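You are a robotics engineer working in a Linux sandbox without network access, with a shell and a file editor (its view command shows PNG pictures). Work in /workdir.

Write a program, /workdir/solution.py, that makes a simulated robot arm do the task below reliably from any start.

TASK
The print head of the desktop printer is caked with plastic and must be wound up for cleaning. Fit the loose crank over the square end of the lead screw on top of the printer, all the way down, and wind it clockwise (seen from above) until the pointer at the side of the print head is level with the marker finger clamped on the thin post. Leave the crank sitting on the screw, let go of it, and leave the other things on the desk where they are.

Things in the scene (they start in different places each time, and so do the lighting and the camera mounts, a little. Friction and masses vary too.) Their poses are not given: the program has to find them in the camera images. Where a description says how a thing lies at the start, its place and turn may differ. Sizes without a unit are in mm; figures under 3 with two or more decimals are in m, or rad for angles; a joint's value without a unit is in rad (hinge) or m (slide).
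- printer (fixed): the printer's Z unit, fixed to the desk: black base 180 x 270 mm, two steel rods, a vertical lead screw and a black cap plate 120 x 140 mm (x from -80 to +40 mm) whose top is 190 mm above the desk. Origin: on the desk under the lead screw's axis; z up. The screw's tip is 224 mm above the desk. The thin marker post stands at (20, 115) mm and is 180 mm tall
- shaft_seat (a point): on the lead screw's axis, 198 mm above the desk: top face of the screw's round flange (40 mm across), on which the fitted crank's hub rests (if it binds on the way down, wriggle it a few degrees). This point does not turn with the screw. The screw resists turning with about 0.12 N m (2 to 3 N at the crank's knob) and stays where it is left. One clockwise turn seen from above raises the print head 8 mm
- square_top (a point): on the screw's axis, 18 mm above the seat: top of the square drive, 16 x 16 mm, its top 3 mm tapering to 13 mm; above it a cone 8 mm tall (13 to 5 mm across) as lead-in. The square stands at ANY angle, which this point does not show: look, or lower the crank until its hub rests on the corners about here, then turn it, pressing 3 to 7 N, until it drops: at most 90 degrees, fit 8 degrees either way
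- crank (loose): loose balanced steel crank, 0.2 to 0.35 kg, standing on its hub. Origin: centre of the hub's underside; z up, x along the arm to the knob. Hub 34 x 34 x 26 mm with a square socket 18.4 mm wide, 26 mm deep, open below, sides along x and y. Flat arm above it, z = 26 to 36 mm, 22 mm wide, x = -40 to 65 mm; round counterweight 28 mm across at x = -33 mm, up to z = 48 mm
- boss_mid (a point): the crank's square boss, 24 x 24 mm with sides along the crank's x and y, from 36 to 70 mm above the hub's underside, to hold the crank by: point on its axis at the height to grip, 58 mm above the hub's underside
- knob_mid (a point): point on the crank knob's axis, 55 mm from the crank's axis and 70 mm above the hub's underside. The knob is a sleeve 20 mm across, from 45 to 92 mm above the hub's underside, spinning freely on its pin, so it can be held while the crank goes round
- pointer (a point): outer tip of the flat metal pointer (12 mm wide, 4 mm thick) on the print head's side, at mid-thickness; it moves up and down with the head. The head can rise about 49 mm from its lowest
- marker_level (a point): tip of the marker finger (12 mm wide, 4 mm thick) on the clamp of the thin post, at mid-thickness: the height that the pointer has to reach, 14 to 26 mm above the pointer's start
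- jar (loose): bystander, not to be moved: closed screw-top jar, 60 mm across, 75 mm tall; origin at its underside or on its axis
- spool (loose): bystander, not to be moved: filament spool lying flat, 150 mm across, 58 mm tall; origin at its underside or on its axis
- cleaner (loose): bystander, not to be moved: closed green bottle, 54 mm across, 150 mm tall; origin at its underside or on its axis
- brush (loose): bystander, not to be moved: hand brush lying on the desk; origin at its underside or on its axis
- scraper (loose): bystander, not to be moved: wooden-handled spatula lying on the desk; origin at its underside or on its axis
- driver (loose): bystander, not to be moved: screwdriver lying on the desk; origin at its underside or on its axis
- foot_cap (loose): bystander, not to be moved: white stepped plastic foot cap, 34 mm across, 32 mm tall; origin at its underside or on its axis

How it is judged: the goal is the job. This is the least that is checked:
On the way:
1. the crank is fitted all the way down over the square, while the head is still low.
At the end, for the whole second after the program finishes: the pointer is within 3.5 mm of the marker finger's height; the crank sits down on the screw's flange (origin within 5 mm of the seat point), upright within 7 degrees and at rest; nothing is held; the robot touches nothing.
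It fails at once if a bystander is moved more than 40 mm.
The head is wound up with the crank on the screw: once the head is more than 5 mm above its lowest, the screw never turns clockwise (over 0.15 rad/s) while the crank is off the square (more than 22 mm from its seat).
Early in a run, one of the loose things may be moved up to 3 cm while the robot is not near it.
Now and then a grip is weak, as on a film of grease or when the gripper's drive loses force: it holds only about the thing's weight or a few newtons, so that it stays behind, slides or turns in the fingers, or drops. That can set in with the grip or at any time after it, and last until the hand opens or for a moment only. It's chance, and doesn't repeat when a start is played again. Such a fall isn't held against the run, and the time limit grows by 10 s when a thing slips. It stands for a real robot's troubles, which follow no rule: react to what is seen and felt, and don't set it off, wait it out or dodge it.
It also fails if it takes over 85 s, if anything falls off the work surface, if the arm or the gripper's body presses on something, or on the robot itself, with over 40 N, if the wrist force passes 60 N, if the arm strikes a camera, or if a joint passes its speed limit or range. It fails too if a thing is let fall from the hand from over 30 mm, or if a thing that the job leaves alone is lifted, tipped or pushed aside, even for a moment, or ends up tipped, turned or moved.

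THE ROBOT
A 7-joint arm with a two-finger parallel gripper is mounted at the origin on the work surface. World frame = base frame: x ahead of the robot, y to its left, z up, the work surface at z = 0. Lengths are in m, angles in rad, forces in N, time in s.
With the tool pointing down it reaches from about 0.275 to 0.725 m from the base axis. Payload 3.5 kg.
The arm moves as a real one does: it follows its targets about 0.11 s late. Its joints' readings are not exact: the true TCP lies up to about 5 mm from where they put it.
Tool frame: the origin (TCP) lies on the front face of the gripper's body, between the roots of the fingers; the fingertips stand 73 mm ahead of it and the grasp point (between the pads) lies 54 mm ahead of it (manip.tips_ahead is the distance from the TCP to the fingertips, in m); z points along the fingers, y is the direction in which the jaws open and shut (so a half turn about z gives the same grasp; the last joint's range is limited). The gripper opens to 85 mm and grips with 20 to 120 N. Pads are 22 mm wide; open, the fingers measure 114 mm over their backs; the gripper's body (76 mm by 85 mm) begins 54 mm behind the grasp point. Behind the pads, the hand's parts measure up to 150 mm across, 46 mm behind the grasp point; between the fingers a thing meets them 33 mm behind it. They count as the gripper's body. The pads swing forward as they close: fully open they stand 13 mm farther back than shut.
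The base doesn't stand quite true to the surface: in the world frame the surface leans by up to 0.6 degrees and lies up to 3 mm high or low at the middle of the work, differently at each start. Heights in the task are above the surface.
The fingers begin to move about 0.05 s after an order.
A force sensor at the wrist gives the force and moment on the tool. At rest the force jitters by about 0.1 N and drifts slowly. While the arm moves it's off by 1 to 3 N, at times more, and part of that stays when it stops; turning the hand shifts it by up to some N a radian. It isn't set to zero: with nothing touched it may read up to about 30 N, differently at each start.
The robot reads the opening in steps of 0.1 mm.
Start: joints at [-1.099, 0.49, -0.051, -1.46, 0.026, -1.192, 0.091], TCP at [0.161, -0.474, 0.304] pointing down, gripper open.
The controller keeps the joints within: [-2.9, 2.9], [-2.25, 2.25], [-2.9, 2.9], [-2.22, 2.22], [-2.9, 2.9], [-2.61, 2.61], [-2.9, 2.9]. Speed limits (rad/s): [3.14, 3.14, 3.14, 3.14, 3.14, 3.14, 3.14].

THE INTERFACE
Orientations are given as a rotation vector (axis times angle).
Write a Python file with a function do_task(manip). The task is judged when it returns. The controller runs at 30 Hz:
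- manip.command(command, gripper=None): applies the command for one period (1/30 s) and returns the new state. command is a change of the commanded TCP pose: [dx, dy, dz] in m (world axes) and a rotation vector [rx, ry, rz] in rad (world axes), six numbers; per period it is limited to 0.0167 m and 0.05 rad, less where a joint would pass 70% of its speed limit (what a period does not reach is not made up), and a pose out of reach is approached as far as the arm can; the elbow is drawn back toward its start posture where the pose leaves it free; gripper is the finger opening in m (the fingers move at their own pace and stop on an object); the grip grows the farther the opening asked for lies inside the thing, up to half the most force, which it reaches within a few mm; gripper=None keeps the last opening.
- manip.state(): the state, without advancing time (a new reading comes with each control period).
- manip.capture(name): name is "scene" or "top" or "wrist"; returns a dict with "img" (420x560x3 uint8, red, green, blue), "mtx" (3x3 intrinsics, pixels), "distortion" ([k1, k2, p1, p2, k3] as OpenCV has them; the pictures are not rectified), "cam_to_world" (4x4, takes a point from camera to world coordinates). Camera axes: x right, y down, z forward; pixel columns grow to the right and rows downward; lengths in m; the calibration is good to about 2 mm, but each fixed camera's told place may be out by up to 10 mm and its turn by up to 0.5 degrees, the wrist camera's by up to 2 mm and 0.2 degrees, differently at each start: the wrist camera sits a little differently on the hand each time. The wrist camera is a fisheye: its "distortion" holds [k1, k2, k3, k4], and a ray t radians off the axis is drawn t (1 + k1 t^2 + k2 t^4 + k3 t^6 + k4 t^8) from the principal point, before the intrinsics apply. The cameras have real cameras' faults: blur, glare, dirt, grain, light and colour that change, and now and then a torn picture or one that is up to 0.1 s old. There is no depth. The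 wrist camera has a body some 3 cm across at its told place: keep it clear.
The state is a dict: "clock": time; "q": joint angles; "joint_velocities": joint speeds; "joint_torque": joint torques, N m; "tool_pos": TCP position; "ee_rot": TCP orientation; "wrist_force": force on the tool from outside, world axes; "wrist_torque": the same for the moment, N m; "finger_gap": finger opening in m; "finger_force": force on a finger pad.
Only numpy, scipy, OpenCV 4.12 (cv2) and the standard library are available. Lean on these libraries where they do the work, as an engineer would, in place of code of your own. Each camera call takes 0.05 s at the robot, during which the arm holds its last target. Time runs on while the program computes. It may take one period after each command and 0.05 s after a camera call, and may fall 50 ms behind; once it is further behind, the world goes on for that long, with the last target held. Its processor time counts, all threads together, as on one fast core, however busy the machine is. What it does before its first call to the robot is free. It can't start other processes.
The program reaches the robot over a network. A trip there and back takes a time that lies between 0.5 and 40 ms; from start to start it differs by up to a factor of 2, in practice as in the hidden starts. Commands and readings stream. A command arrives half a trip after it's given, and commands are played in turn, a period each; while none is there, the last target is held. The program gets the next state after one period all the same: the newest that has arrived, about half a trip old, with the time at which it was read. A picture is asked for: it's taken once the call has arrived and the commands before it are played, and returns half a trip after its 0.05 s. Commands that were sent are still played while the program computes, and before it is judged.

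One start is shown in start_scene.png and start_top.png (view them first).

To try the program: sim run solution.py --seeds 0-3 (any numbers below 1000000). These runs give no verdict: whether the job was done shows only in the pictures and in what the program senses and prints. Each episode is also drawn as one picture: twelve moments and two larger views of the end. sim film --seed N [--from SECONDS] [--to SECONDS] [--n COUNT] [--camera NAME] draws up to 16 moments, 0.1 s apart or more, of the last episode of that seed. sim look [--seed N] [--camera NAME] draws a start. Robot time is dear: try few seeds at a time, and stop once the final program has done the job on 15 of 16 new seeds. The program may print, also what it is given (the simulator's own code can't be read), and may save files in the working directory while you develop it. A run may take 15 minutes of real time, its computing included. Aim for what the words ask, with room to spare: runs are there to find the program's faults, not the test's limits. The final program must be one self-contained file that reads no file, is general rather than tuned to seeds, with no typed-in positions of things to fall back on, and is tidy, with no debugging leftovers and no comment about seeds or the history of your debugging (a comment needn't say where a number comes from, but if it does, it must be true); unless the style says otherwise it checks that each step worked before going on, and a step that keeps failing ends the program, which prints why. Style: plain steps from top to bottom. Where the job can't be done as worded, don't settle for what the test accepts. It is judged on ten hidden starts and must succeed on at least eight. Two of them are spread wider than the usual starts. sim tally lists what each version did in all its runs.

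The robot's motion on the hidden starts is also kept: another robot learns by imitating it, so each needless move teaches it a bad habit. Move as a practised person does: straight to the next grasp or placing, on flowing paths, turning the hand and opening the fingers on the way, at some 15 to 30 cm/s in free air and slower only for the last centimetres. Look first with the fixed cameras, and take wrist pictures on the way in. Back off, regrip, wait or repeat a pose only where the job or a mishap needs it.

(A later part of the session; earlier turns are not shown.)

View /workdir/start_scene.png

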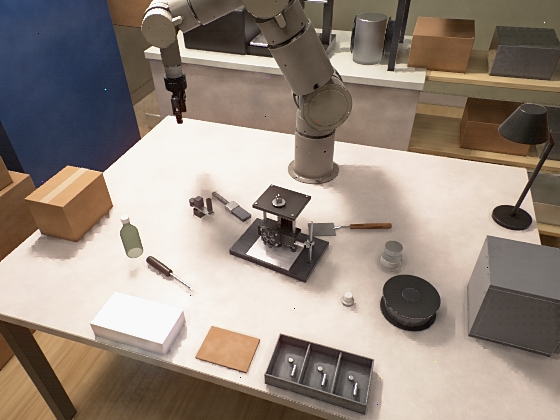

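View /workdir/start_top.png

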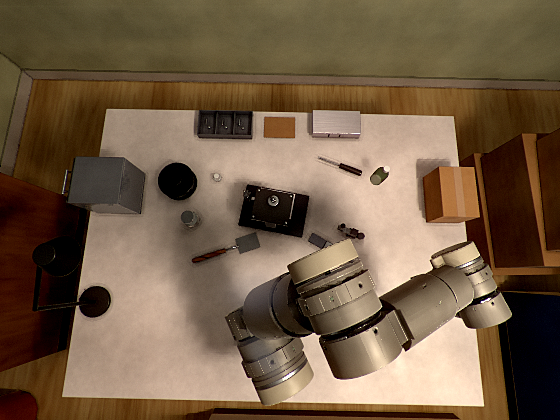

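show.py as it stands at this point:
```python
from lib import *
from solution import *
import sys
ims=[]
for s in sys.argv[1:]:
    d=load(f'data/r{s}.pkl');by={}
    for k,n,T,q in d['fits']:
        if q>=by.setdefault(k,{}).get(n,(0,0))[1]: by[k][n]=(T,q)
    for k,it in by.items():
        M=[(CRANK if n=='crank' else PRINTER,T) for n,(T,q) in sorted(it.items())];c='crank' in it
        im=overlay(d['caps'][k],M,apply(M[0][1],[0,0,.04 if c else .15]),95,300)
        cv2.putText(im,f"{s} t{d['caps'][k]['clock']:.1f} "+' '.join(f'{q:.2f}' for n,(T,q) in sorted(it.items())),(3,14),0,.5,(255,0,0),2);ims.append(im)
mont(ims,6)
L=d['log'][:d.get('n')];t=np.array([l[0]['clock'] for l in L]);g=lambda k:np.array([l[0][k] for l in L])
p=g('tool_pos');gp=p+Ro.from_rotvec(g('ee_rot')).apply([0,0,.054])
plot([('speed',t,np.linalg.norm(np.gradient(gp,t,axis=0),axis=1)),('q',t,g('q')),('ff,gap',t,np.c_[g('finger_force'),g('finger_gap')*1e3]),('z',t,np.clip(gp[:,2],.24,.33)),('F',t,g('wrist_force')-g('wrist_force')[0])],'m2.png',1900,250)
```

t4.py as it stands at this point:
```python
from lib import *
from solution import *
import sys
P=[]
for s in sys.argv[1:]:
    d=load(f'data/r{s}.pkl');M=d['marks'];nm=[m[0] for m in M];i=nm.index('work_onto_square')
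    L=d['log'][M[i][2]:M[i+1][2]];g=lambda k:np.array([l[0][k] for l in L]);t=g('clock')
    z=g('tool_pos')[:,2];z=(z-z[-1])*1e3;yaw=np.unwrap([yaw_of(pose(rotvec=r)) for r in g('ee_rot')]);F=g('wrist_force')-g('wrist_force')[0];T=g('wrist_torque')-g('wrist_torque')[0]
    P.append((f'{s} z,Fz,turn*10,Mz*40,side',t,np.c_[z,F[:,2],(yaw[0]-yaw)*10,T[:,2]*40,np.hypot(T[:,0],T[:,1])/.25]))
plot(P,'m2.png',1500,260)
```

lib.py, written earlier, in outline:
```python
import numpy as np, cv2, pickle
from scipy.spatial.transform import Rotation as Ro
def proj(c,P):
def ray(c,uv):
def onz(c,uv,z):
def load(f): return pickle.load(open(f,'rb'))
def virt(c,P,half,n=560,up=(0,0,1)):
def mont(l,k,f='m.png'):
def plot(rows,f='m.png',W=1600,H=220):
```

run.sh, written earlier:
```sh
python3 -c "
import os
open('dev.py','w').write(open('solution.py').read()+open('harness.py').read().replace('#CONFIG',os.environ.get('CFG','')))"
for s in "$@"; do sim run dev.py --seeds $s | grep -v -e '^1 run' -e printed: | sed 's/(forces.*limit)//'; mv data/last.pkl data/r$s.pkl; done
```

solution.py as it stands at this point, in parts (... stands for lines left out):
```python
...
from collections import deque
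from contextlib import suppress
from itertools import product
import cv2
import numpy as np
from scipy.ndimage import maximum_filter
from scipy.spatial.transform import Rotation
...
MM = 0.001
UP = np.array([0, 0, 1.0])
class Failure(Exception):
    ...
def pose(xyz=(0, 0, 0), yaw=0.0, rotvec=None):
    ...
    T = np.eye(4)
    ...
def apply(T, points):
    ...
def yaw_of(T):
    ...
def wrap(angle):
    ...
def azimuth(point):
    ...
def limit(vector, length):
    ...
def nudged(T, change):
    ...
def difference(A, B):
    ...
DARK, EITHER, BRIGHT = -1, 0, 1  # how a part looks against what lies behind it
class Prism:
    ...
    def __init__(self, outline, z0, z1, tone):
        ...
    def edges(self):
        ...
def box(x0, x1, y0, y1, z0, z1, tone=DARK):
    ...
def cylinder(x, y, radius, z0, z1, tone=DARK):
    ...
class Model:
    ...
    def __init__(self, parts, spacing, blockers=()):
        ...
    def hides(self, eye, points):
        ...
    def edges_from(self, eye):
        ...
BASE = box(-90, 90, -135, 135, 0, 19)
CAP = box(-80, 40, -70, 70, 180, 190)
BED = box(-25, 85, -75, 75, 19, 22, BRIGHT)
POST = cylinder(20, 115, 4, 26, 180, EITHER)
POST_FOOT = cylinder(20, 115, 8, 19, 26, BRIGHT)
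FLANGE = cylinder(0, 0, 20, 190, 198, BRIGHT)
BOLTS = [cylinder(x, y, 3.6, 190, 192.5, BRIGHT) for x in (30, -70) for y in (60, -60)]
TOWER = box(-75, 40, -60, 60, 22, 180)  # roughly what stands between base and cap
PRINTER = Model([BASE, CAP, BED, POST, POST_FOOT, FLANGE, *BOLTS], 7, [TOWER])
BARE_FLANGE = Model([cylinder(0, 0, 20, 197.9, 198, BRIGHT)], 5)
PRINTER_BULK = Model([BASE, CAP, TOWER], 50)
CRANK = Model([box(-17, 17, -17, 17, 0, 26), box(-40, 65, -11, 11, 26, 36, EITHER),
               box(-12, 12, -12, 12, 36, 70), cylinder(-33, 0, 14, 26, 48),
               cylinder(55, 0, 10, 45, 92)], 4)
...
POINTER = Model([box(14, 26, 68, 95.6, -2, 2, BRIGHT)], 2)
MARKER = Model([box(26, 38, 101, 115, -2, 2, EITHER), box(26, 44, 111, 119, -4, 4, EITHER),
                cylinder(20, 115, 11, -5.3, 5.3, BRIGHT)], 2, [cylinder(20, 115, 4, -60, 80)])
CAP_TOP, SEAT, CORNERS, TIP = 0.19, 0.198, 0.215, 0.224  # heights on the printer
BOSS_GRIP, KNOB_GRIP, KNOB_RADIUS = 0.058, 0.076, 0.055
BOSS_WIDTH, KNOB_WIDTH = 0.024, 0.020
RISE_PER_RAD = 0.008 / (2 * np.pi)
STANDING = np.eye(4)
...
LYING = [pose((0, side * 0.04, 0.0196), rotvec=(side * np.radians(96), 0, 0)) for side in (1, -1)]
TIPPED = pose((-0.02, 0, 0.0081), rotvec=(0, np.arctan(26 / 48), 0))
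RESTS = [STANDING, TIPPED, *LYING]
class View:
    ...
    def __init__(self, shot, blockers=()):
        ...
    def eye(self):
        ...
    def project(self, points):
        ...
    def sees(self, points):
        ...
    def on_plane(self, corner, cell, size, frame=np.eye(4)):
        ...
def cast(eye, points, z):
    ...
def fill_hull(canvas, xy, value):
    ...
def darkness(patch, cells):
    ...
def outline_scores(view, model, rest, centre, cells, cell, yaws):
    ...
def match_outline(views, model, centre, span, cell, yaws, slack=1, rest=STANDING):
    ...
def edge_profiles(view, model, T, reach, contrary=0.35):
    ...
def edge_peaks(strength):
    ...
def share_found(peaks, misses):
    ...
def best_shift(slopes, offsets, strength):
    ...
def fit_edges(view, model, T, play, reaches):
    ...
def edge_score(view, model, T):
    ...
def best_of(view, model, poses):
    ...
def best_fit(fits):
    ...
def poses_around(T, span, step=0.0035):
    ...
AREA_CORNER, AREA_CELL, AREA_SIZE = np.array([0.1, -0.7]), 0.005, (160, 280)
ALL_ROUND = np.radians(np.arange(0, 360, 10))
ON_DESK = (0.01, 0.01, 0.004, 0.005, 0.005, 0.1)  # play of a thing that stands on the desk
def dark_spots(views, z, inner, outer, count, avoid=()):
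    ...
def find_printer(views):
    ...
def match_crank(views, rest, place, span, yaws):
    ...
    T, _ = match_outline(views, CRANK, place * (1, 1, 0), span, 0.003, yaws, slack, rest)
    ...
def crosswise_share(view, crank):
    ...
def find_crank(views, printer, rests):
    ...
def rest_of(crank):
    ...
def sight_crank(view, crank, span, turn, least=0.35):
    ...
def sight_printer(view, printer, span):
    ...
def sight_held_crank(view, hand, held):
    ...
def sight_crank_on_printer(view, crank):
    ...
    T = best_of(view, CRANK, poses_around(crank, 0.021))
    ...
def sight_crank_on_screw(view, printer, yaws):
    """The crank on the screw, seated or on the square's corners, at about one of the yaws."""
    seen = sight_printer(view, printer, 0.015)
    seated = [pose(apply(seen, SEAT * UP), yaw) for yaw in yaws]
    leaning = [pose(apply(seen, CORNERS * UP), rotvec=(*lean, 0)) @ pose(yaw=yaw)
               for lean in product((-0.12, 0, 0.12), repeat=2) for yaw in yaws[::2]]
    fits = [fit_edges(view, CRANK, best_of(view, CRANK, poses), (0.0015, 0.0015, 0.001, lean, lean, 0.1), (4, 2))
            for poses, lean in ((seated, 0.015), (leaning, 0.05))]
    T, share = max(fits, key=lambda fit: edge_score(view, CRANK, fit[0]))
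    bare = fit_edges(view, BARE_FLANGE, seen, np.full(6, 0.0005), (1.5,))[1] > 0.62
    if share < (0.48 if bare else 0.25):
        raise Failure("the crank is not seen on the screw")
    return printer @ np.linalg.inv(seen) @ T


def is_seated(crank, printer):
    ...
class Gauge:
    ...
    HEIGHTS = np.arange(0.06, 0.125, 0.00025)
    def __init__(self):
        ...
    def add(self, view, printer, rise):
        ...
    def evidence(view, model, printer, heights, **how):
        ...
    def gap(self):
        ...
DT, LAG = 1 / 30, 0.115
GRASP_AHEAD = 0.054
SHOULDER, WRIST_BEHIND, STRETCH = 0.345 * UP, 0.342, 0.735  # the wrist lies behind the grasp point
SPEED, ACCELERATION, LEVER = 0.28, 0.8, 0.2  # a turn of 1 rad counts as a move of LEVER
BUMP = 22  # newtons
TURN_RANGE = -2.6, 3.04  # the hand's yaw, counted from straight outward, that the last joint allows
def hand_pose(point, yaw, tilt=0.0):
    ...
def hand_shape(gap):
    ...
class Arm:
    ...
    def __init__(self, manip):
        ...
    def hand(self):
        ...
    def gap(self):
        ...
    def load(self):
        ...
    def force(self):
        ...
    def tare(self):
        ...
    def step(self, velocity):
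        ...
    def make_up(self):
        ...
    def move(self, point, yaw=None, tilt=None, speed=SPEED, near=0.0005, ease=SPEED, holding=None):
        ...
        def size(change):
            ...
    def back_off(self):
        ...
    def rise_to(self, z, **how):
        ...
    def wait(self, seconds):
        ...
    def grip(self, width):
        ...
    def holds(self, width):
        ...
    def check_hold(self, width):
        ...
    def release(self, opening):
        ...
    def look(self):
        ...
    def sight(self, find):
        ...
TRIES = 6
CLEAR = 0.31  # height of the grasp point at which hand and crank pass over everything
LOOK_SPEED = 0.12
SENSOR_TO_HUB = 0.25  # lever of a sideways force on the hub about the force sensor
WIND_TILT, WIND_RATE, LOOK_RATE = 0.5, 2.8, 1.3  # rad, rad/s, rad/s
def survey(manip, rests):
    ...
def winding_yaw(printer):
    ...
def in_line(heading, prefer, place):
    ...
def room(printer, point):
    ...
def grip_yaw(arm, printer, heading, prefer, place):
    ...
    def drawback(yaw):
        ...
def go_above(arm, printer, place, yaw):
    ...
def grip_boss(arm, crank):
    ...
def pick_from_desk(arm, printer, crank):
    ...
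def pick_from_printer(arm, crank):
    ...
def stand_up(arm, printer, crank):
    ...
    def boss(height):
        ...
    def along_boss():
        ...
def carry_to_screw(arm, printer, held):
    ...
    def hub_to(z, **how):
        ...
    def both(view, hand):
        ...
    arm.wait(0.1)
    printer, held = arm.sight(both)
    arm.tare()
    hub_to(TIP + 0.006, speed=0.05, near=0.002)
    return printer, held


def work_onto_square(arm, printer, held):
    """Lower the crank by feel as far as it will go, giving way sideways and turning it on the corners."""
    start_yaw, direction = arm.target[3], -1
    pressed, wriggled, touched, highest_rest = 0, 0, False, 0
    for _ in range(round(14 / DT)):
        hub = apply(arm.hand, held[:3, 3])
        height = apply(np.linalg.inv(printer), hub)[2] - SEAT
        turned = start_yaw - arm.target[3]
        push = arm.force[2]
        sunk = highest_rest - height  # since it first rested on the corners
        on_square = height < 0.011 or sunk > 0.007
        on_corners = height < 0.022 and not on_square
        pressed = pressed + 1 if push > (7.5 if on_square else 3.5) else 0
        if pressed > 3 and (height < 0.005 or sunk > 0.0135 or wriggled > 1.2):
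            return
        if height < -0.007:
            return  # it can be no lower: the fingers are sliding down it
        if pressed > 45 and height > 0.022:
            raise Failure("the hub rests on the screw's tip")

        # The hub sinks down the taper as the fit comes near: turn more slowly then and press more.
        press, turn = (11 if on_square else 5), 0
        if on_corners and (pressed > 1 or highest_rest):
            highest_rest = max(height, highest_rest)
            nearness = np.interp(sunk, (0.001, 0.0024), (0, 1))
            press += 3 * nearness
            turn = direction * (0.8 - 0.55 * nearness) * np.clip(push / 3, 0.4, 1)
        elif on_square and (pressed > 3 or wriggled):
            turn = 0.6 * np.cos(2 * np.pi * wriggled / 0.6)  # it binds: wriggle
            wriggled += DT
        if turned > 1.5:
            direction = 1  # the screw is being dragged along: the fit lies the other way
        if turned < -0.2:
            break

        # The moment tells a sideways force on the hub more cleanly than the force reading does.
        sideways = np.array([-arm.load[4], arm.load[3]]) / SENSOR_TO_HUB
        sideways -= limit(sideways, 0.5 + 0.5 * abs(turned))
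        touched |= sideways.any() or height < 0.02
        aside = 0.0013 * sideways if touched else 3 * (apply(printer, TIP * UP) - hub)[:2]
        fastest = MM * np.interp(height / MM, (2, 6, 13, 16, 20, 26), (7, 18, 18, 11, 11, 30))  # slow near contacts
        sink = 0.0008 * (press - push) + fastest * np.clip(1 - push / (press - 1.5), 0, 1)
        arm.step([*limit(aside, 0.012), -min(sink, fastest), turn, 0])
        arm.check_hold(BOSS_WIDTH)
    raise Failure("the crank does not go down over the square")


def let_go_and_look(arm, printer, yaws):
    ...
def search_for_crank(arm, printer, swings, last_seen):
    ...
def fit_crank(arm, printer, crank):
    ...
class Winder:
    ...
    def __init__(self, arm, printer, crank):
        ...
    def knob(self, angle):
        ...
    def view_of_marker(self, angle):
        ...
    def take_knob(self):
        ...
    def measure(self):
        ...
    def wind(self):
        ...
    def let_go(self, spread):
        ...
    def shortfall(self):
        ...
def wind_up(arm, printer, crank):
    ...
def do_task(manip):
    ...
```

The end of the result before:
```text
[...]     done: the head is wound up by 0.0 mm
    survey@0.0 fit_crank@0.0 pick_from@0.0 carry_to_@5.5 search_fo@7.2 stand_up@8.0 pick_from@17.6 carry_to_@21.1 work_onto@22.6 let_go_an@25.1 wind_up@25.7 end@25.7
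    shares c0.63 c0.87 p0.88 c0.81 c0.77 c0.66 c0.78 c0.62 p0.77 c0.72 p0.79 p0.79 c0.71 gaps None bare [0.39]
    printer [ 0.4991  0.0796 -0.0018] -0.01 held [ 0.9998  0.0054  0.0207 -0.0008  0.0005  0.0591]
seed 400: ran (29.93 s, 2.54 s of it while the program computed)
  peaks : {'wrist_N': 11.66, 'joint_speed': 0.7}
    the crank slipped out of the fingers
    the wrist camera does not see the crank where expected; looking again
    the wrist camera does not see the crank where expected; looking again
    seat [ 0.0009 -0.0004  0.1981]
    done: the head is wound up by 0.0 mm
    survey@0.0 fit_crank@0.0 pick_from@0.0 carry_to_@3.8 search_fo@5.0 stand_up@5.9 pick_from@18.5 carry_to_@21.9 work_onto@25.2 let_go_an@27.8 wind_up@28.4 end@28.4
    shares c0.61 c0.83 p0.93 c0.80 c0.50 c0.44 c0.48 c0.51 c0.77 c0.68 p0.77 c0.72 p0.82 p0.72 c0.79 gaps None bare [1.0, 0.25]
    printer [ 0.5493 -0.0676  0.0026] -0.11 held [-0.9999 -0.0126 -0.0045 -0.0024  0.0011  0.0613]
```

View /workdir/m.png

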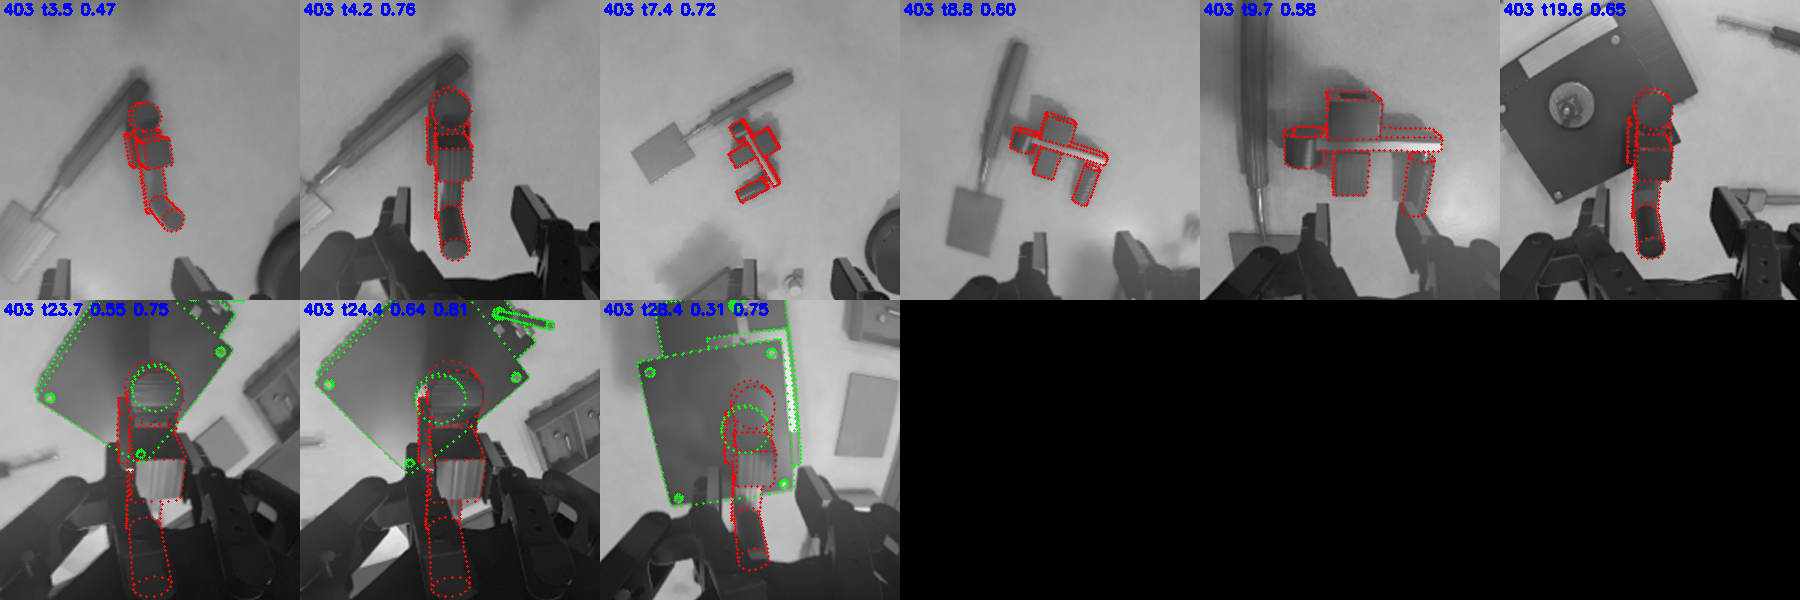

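```bash
cd /workdir && CFG="
TRUTH=False
_c=carry_to_screw
def carry_to_screw(arm,printer,held):
    if G.get('once'): return _c(arm,printer,held)
    G['once']=1; C=arm.hand@held; sg=np.sign(held[0,0]); p=arm.target[:3].copy()
    arm.move(p+[0,0,.02]); arm.move(p+C[:3,0]*.02+[0,0,.004],tilt=.48*sg,speed=.1); arm.release(.05); arm.move(arm.target[:3]+[0,0,.05],speed=.1);arm.move(arm.target[:3]+[0,0,.04],tilt=0)
    raise Failure('put down tipped')
def wind_up(a,p,c): print('seat',(np.linalg.inv(p)@c)[:3,3]);return 0
" bash run.sh 403 437 | grep -v drawn; python3 show.py 403 437
```

View /workdir/m.png

```text
seed 403: ran (20.17 s, 0.76 s of it while the program computed)
  peaks : {'wrist_N': 10.86, 'joint_speed': 0.37}
    put down tipped
    seat [-0.0001 -0.0003  0.198 ]
    done: the head is wound up by 0.0 mm
    survey@0.0 fit_crank@0.0 pick_from@0.0 carry_to_@5.2 search_fo@8.2 pick_from@8.9 carry_to_@11.5 work_onto@14.8 let_go_an@18.0 wind_up@18.6 end@18.6
    shares c0.42 c0.74 c0.95 c0.93 c0.81 c0.68 p0.69 c0.62 p0.81 p0.79 c0.26 gaps None bare [0.24]
    printer [ 0.6399  0.0363 -0.0026] 0.22 held [-1.     -0.0006 -0.0005 -0.0002  0.0022  0.0569]
seed 437: ran (19.68 s, 0.65 s of it while the program computed)
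  peaks : {'wrist_N': 12.95, 'joint_speed': 0.54}
    put down tipped
    seat [ 0.0008 -0.0007  0.1982]
    done: the head is wound up by 0.0 mm
    survey@0.0 fit_crank@0.0 pick_from@0.0 carry_to_@5.6 search_fo@8.6 pick_from@9.3 carry_to_@11.7 work_onto@15.1 let_go_an@17.5 wind_up@18.1 end@18.1
    shares c0.76 c0.87 c0.86 c0.92 c0.80 c0.67 p0.81 c0.77 p0.85 p0.77 c0.73 gaps None bare [0.31]
    printer [ 0.4806 -0.0191 -0.0045] 0.33 held [-1.     -0.0017  0.0003  0.0011  0.0012  0.0585]
```

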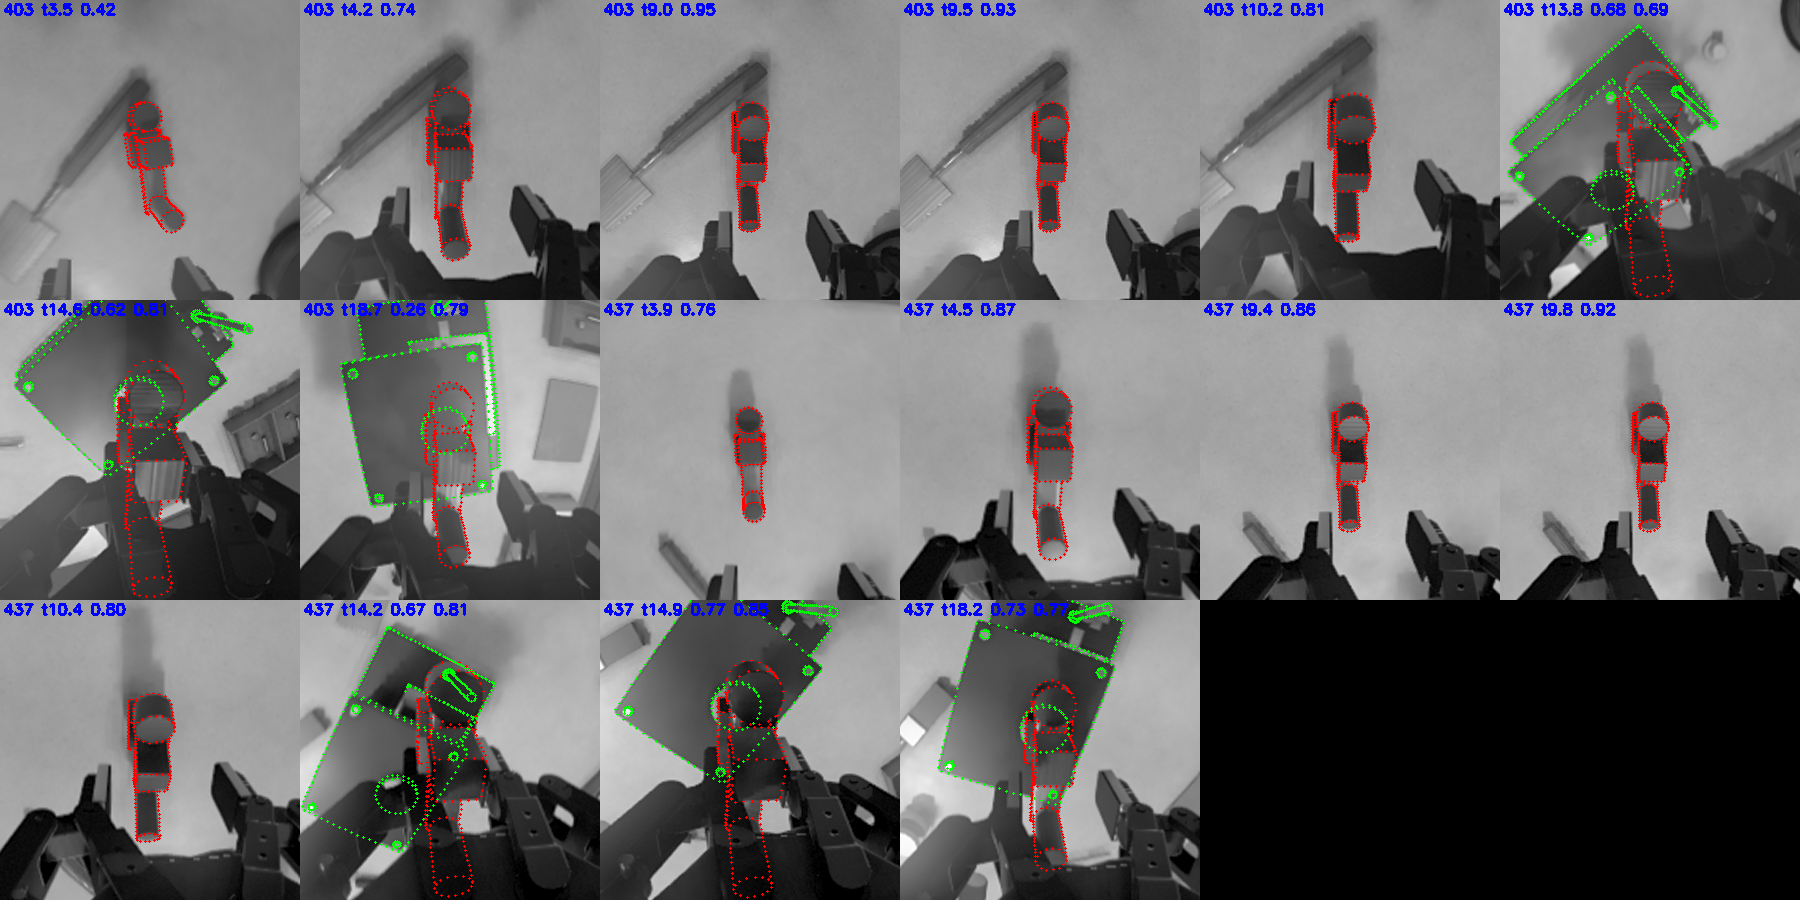

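```bash
cd /workdir && python3 - <<'E'
s=open('solution.py').read()
a='''(1.5,))[1] > 0.62
    if share < (0.48 if bare else 0.25):
'''
assert a in s
s=s.replace(a,'''(1.5,))[1]
    if share < np.interp(bare, (0.3, 0.65), (0.16, 0.48)):  # the more of the flange shows, the more proof is needed
''')
open('solution.py','w').write(s)
E
awk 'length>120' solution.py; python3 -m pyflakes solution.py 2>&1 | head; md5sum solution.py; sim run solution.py --seeds 500-507 | grep -v -e printed: | sed 's/(forces.*limit)//'
```

```text
d37fdd57f0ae5695abe264236625133d  solution.py
seed 500: ran (23.61 s, 0.17 s of it while the program computed)
  peaks : {'wrist_N': 13.21, 'joint_speed': 0.58}
    done: the head is wound up by 18.3 mm
seed 501: ran (22.03 s, 0.24 s of it while the program computed)
  peaks : {'wrist_N': 12.01, 'joint_speed': 0.67}
    done: the head is wound up by 17.3 mm
seed 502: ran (23.87 s, 0.25 s of it while the program computed)
  peaks : {'wrist_N': 16.3, 'joint_speed': 0.41}
    done: the head is wound up by 22.8 mm
seed 503: ran (23.71 s, 0.12 s of it while the program computed)
  peaks : {'wrist_N': 11.22, 'joint_speed': 0.53}
    done: the head is wound up by 22.3 mm
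seed 504: ran (22.87 s, 0.18 s of it while the program computed)
  peaks : {'wrist_N': 18.69, 'joint_speed': 0.4}
    done: the head is wound up by 23.5 mm
seed 505: ran (21.17 s, 0.14 s of it while the program computed)
  peaks : {'wrist_N': 13.69, 'joint_speed': 0.41}
    done: the head is wound up by 14.3 mm
seed 506: ran (41.69 s, 0.25 s of it while the program computed)
  peaks : {'wrist_N': 23.8, 'joint_speed': 0.41}
    the crank does not go down over the square
    the crank does not go down over the square
    the crank does not go down over the square
    done: the head is wound up by 24.3 mm
seed 507: ran (23.0 s, 0.28 s of it while the program computed)
  peaks : {'wrist_N': 16.5, 'joint_speed': 0.56}
    done: the head is wound up by 20.8 mm
seed 500 drawn, picture: /workdir/pics/film_230_500.png
seed 501 drawn, picture: /workdir/pics/film_230_501.png
seed 502 drawn, picture: /workdir/pics/film_230_502.png
seed 503 drawn, picture: /workdir/pics/film_230_503.png
seed 504 drawn, picture: /workdir/pics/film_230_504.png
seed 505 drawn, picture: /workdir/pics/film_230_505.png
seed 506 drawn, picture: /workdir/pics/film_230_506.png
seed 507 drawn, picture: /workdir/pics/film_230_507.png
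8 run
```

```bash
cd /workdir && md5sum solution.py && sim film --seed 506 --from 7 --to 30 --n 16 --camera wrist | tail -1 | awk '{print $2}' | xargs -I{} cp {} m3.png; bash run.sh 506 | grep -v drawn
```

View /workdir/m3.png

```text
d37fdd57f0ae5695abe264236625133d  solution.py
seed 506: ran (45.03 s, 0.28 s of it while the program computed)
  peaks : {'wrist_N': 12.58, 'joint_speed': 0.41}
    the crank does not go down over the square
    the crank does not go down over the square
    the crank does not go down over the square
    the crank does not go down over the square
    the crank does not go down over the square
    the crank does not go down over the square
    stopped: fitting the crank keeps failing
    survey@0.0 fit_crank@0.0 pick_from@0.0 carry_to_@3.7 work_onto@7.2 carry_to_@12.2 work_onto@13.4 carry_to_@18.5 work_onto@19.7 carry_to_@24.8 work_onto@25.9 carry_to_@31.0 work_onto@32.2 carry_to_@37.3 work_onto@38.5 end@43.6
    shares c0.55 c0.70 c0.80 p0.69 c0.85 p0.87 c0.86 p0.81 c0.79 p0.85 c0.84 p0.83 c0.75 p0.88 c0.84 p0.85 c0.73 p0.85 c0.88 p0.83 c0.77 p0.85 c0.85 p0.83 c0.78 p0.88 gaps None bare None
```

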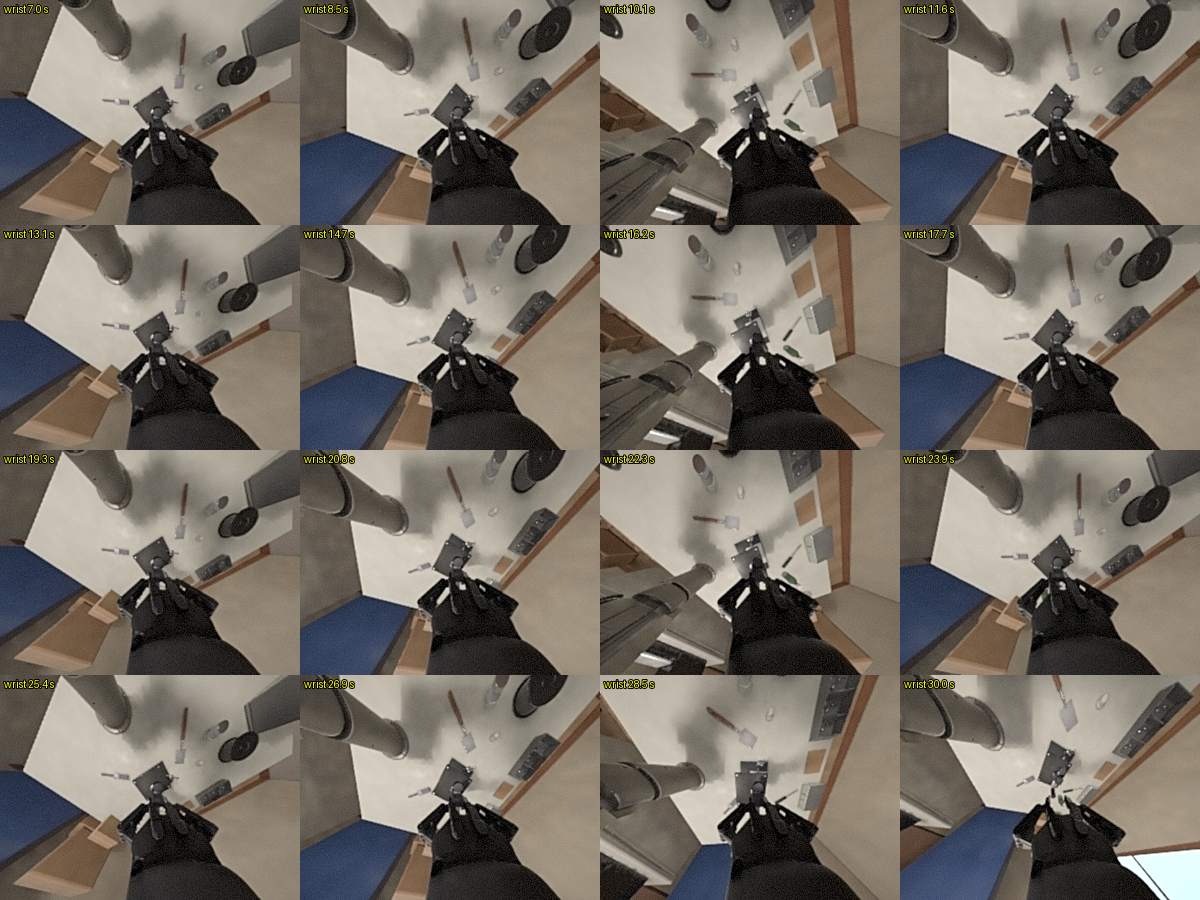

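```bash
cd /workdir && cp data/r506.pkl keep/ && python3 t4.py 506 && python3 - <<'E'
from lib import *
from solution import *
d=load('data/r506.pkl');M=d['marks'];nm=[m[0] for m in M];i=nm.index('work_onto_square')
L=d['log'][M[i][2]:M[i+1][2]];s0=L[0][0]
for l in L[::5]:
    s=l[0];h=pose(s['tool_pos'],rotvec=s['ee_rot'])@pose([0,0,.114])
    print(f"{s['clock']:.2f}",np.round(h[:3,3]*1e3,1),round(yaw_of(h),2),np.round(np.array(s['wrist_force'])-s0['wrist_force'],1),np.round(np.array(s['wrist_torque'])-s0['wrist_torque'],2))
print([ (x[1],np.round(x[2][:3,3]*1e3,1)) for x in d['fits'][:12]])
E
```

View /workdir/m2.png

```text
7.26 [460.  -79.7 234.3] 2.42 [0. 0. 0.] [0. 0. 0.]
7.42 [458.5 -79.2 227.9] 2.42 [-1.2 -0.2  0. ] [-0.02  0.07  0.  ]
7.59 [458.4 -78.7 222.7] 2.42 [-0.6 -0.3  0.2] [-0.02  0.06 -0.01]
7.76 [458.4 -78.8 217.7] 2.42 [-0.6 -0.  -0. ] [-0.02  0.05 -0.  ]
7.92 [458.2 -79.4 214.4] 2.42 [ 2.  -2.6  3.2] [-0.62 -0.71  0.01]
8.09 [458.7 -79.7 213.5] 2.42 [ 0.6 -2.6  6.9] [-0.57 -0.28 -0.  ]
8.26 [459.3 -79.5 213.3] 2.37 [-1.3 -1.   9.6] [-0.16  0.2  -0.02]
8.43 [459.8 -79.4 213.4] 2.24 [ 0.  -0.6  5.6] [-0.03 -0.04 -0.05]
8.59 [459.8 -79.4 213.4] 2.11 [-0.  -1.2  5.2] [-0.04 -0.04 -0.11]
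8.76 [459.9 -79.5 213.4] 1.98 [ 0.2 -1.7  5.4] [-0.05 -0.03 -0.15]
8.93 [459.9 -79.7 213.4] 1.84 [ 0.5 -2.   4.8] [-0.08 -0.04 -0.21]
9.09 [460.  -79.8 213.4] 1.71 [ 0.6 -2.3  5.2] [-0.13 -0.05 -0.26]
9.26 [459.9 -80.  213.3] 1.58 [ 0.3 -2.7  5. ] [-0.2  -0.04 -0.32]
9.43 [459.9 -80.2 213.2] 1.44 [ 0.6 -3.   4.5] [-0.26 -0.01 -0.38]
9.59 [459.8 -80.4 213.2] 1.31 [ 0.4 -3.9  5.3] [-0.31  0.11 -0.43]
9.76 [459.6 -80.6 213.2] 1.18 [-0.3 -4.5  5.7] [-0.34  0.18 -0.51]
9.93 [459.4 -80.8 213.2] 1.04 [-1.1 -4.8  6.1] [-0.32  0.28 -0.57]
10.09 [459.1 -80.8 213.1] 0.92 [-1.7 -4.3  6.7] [-0.13  0.5  -0.63]
10.26 [459.2 -80.5 213.1] 0.98 [-4.5 -5.   8.5] [-0.34  1.17 -0.63]
10.43 [458.6 -80.1 213.2] 1.11 [-2.  -5.   4.8] [-0.41  0.45 -0.54]
10.59 [458.  -79.9 213.2] 1.24 [-2.5 -3.7  4.9] [-0.17  0.65 -0.51]
10.76 [457.8 -79.9 213.2] 1.37 [-2.2 -3.4  5.6] [-0.14  0.62 -0.45]
10.93 [457.7 -80.  213.2] 1.5 [-1.8 -3.   5.3] [-0.23  0.52 -0.38]
11.09 [457.5 -80.1 213.2] 1.64 [-1.9 -2.6  5.5] [-0.29  0.47 -0.32]
11.26 [457.4 -80.2 213.3] 1.77 [-1.5 -3.   5. ] [-0.35  0.4  -0.24]
11.43 [457.4 -80.3 213.4] 1.9 [-1.  -2.8  5.4] [-0.37  0.2  -0.18]
11.59 [457.4 -80.4 213.4] 2.04 [-0.5 -2.9  5.5] [-0.43  0.09 -0.14]
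11.76 [457.5 -80.6 213.4] 2.17 [-0.2 -2.1  5.1] [-0.47 -0.02 -0.1 ]
11.93 [457.6 -80.8 213.4] 2.3 [-0.3 -1.8  5.4] [-0.44 -0.12 -0.03]
12.09 [457.8 -81.1 213.4] 2.44 [-0.1 -1.2  4.8] [-0.45 -0.2   0.02]
[('crank', array([ 544.8, -383.6,    0.4])), ('crank', array([ 553.9, -406.1,    0. ])), ('crank', array([ 542. , -383.4,    2. ])), ('crank', array([ 542.4, -383.8,    2.9])), ('crank', array([ 468.1, -140.3,  252.5])), ('printer', array([457.2, -78.9,   2. ])), ('printer', array([460.3, -79.5,   1.6])), ('crank', array([457.7, -80.1, 244.3])), ('printer', array([458.9, -79.5,   2.9])), ('printer', array([458.8, -79.5,   2.9])), ('crank', array([457.5, -80.6, 253.9])), ('printer', array([459. , -78.9,   2.8]))]
```

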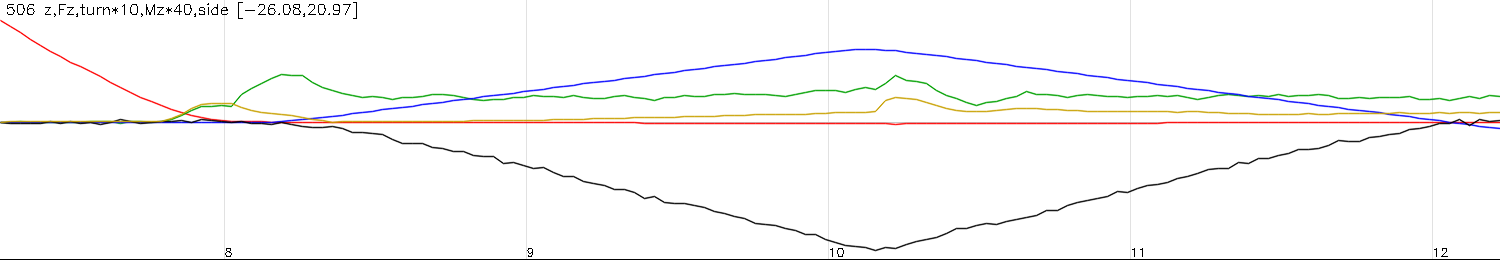

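```bash
cd /workdir && cp solution.py solution_prev.py && python3 - <<'E'
s=open('solution.py').read()
def sub(a,b):
    global s
    assert s.count(a)==1,a
    s=s.replace(a,b)
sub('''def work_onto_square(''','''def spiral(time):
    """Small circles that widen from a point."""
    angle = 2 * np.pi * time / 0.45
    return 0.0013 * min(time / 0.3, 1) * np.array([np.cos(angle), np.sin(angle)])


def work_onto_square(''')
sub("pressed, wriggled, touched, highest_rest = 0, 0, False, 0","pressed, circled, wriggled, touched, highest_rest = 0, 0, 0, False, 0")
sub("  # since it first rested on the corners","  # since it rested on the corners")
sub('''        press, turn = (11 if on_square else 5), 0
''','''        press, turn, sway = (11 if on_square else 5), 0, 0
''')
sub('''            highest_rest = max(height, highest_rest)
''','')
sub('''np.clip(push / 3, 0.4, 1)
''','''np.clip(push / 3, 0.4, 1)
            highest_rest = max(height, highest_rest - 0.003 * abs(turn) * DT)  # forgets a first touch on the cone
            # Off centre, the hub would ride on the square's flat top all the way round: circle until it sinks.
            before, circled = circled, circled + (1 - nearness) * DT
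            sway = (spiral(circled) - spiral(before)) / DT
''')
sub("limit(sideways, 0.5 + 0.5 * abs(turned))","limit(sideways, 1.5 + 0.6 * abs(turned) if circled else 0.5)  # less friction and drift")
sub("arm.step([*limit(aside, 0.012), -min","arm.step([*limit(aside, 0.012) + sway, -min")
open('solution.py','w').write(s)
E
awk 'length>120' solution.py
cat > off.sh <<'E'
CFG="
TRUTH=False
_w=work_onto_square
def work_onto_square(a,p,h): return _w(a,pose([$2*MM,$3*MM,0])@p,h)
def wind_up(a,p,c): return 0
" bash run.sh $1 | grep -v -e drawn -e 'printer \[' -e shares -e '^seed'; mv data/r$1.pkl data/r$4.pkl
E
bash off.sh 506 0 0 o1; bash off.sh 506 -1.5 1.5 o2; bash off.sh 300 0 2.5 o3; bash off.sh 300 2.5 0 o4; bash off.sh 109 -2 -2 o5; bash off.sh 112 0 0 o6; python3 t4.py o1 o2 o3 o4 o5 o6
```

View /workdir/m2.png

```text
  peaks : {'wrist_N': 12.66, 'joint_speed': 0.41}
    the crank does not go down over the square
    the crank does not go down over the square
    the crank does not go down over the square
    the crank does not go down over the square
    the crank does not go down over the square
    the crank does not go down over the square
    stopped: fitting the crank keeps failing
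    survey@0.0 fit_crank@0.0 pick_from@0.0 carry_to_@3.7 work_onto@7.2 carry_to_@12.2 work_onto@13.4 carry_to_@18.5 work_onto@19.7 carry_to_@24.8 work_onto@26.0 carry_to_@31.2 work_onto@32.4 carry_to_@37.5 work_onto@38.7 end@43.8
  peaks : {'wrist_N': 9.76, 'joint_speed': 0.41}
    the crank does not go down over the square
    the crank does not go down over the square
    the crank does not go down over the square
    the crank does not go down over the square
    the crank does not go down over the square
    the crank does not go down over the square
    stopped: fitting the crank keeps failing
    survey@0.0 fit_crank@0.0 pick_from@0.0 carry_to_@3.7 work_onto@7.2 carry_to_@12.1 work_onto@13.3 carry_to_@18.2 work_onto@19.3 carry_to_@24.3 work_onto@25.5 carry_to_@30.5 work_onto@31.7 carry_to_@36.7 work_onto@37.9 end@43.0
  peaks : {'wrist_N': 14.83, 'joint_speed': 0.4}
    done: the head is wound up by 0.0 mm
    survey@0.0 fit_crank@0.0 pick_from@0.0 carry_to_@3.8 work_onto@7.3 let_go_an@11.3 wind_up@11.9 end@11.9
  peaks : {'wrist_N': 8.81, 'joint_speed': 0.41}
    done: the head is wound up by 0.0 mm
    survey@0.0 fit_crank@0.0 pick_from@0.0 carry_to_@3.7 work_onto@7.2 let_go_an@10.7 wind_up@11.3 end@11.3
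  peaks : {'wrist_N': 12.71, 'joint_speed': 0.43}
    done: the head is wound up by 0.0 mm
    survey@0.0 fit_crank@0.0 pick_from@0.0 carry_to_@5.1 work_onto@8.1 let_go_an@12.8 wind_up@13.4 end@13.4
  peaks : {'wrist_N': 12.39, 'joint_speed': 0.24}
    done: the head is wound up by 0.0 mm
    survey@0.0 fit_crank@0.0 pick_from@0.0 carry_to_@5.7 work_onto@8.8 let_go_an@12.3 wind_up@12.9 end@12.9
```

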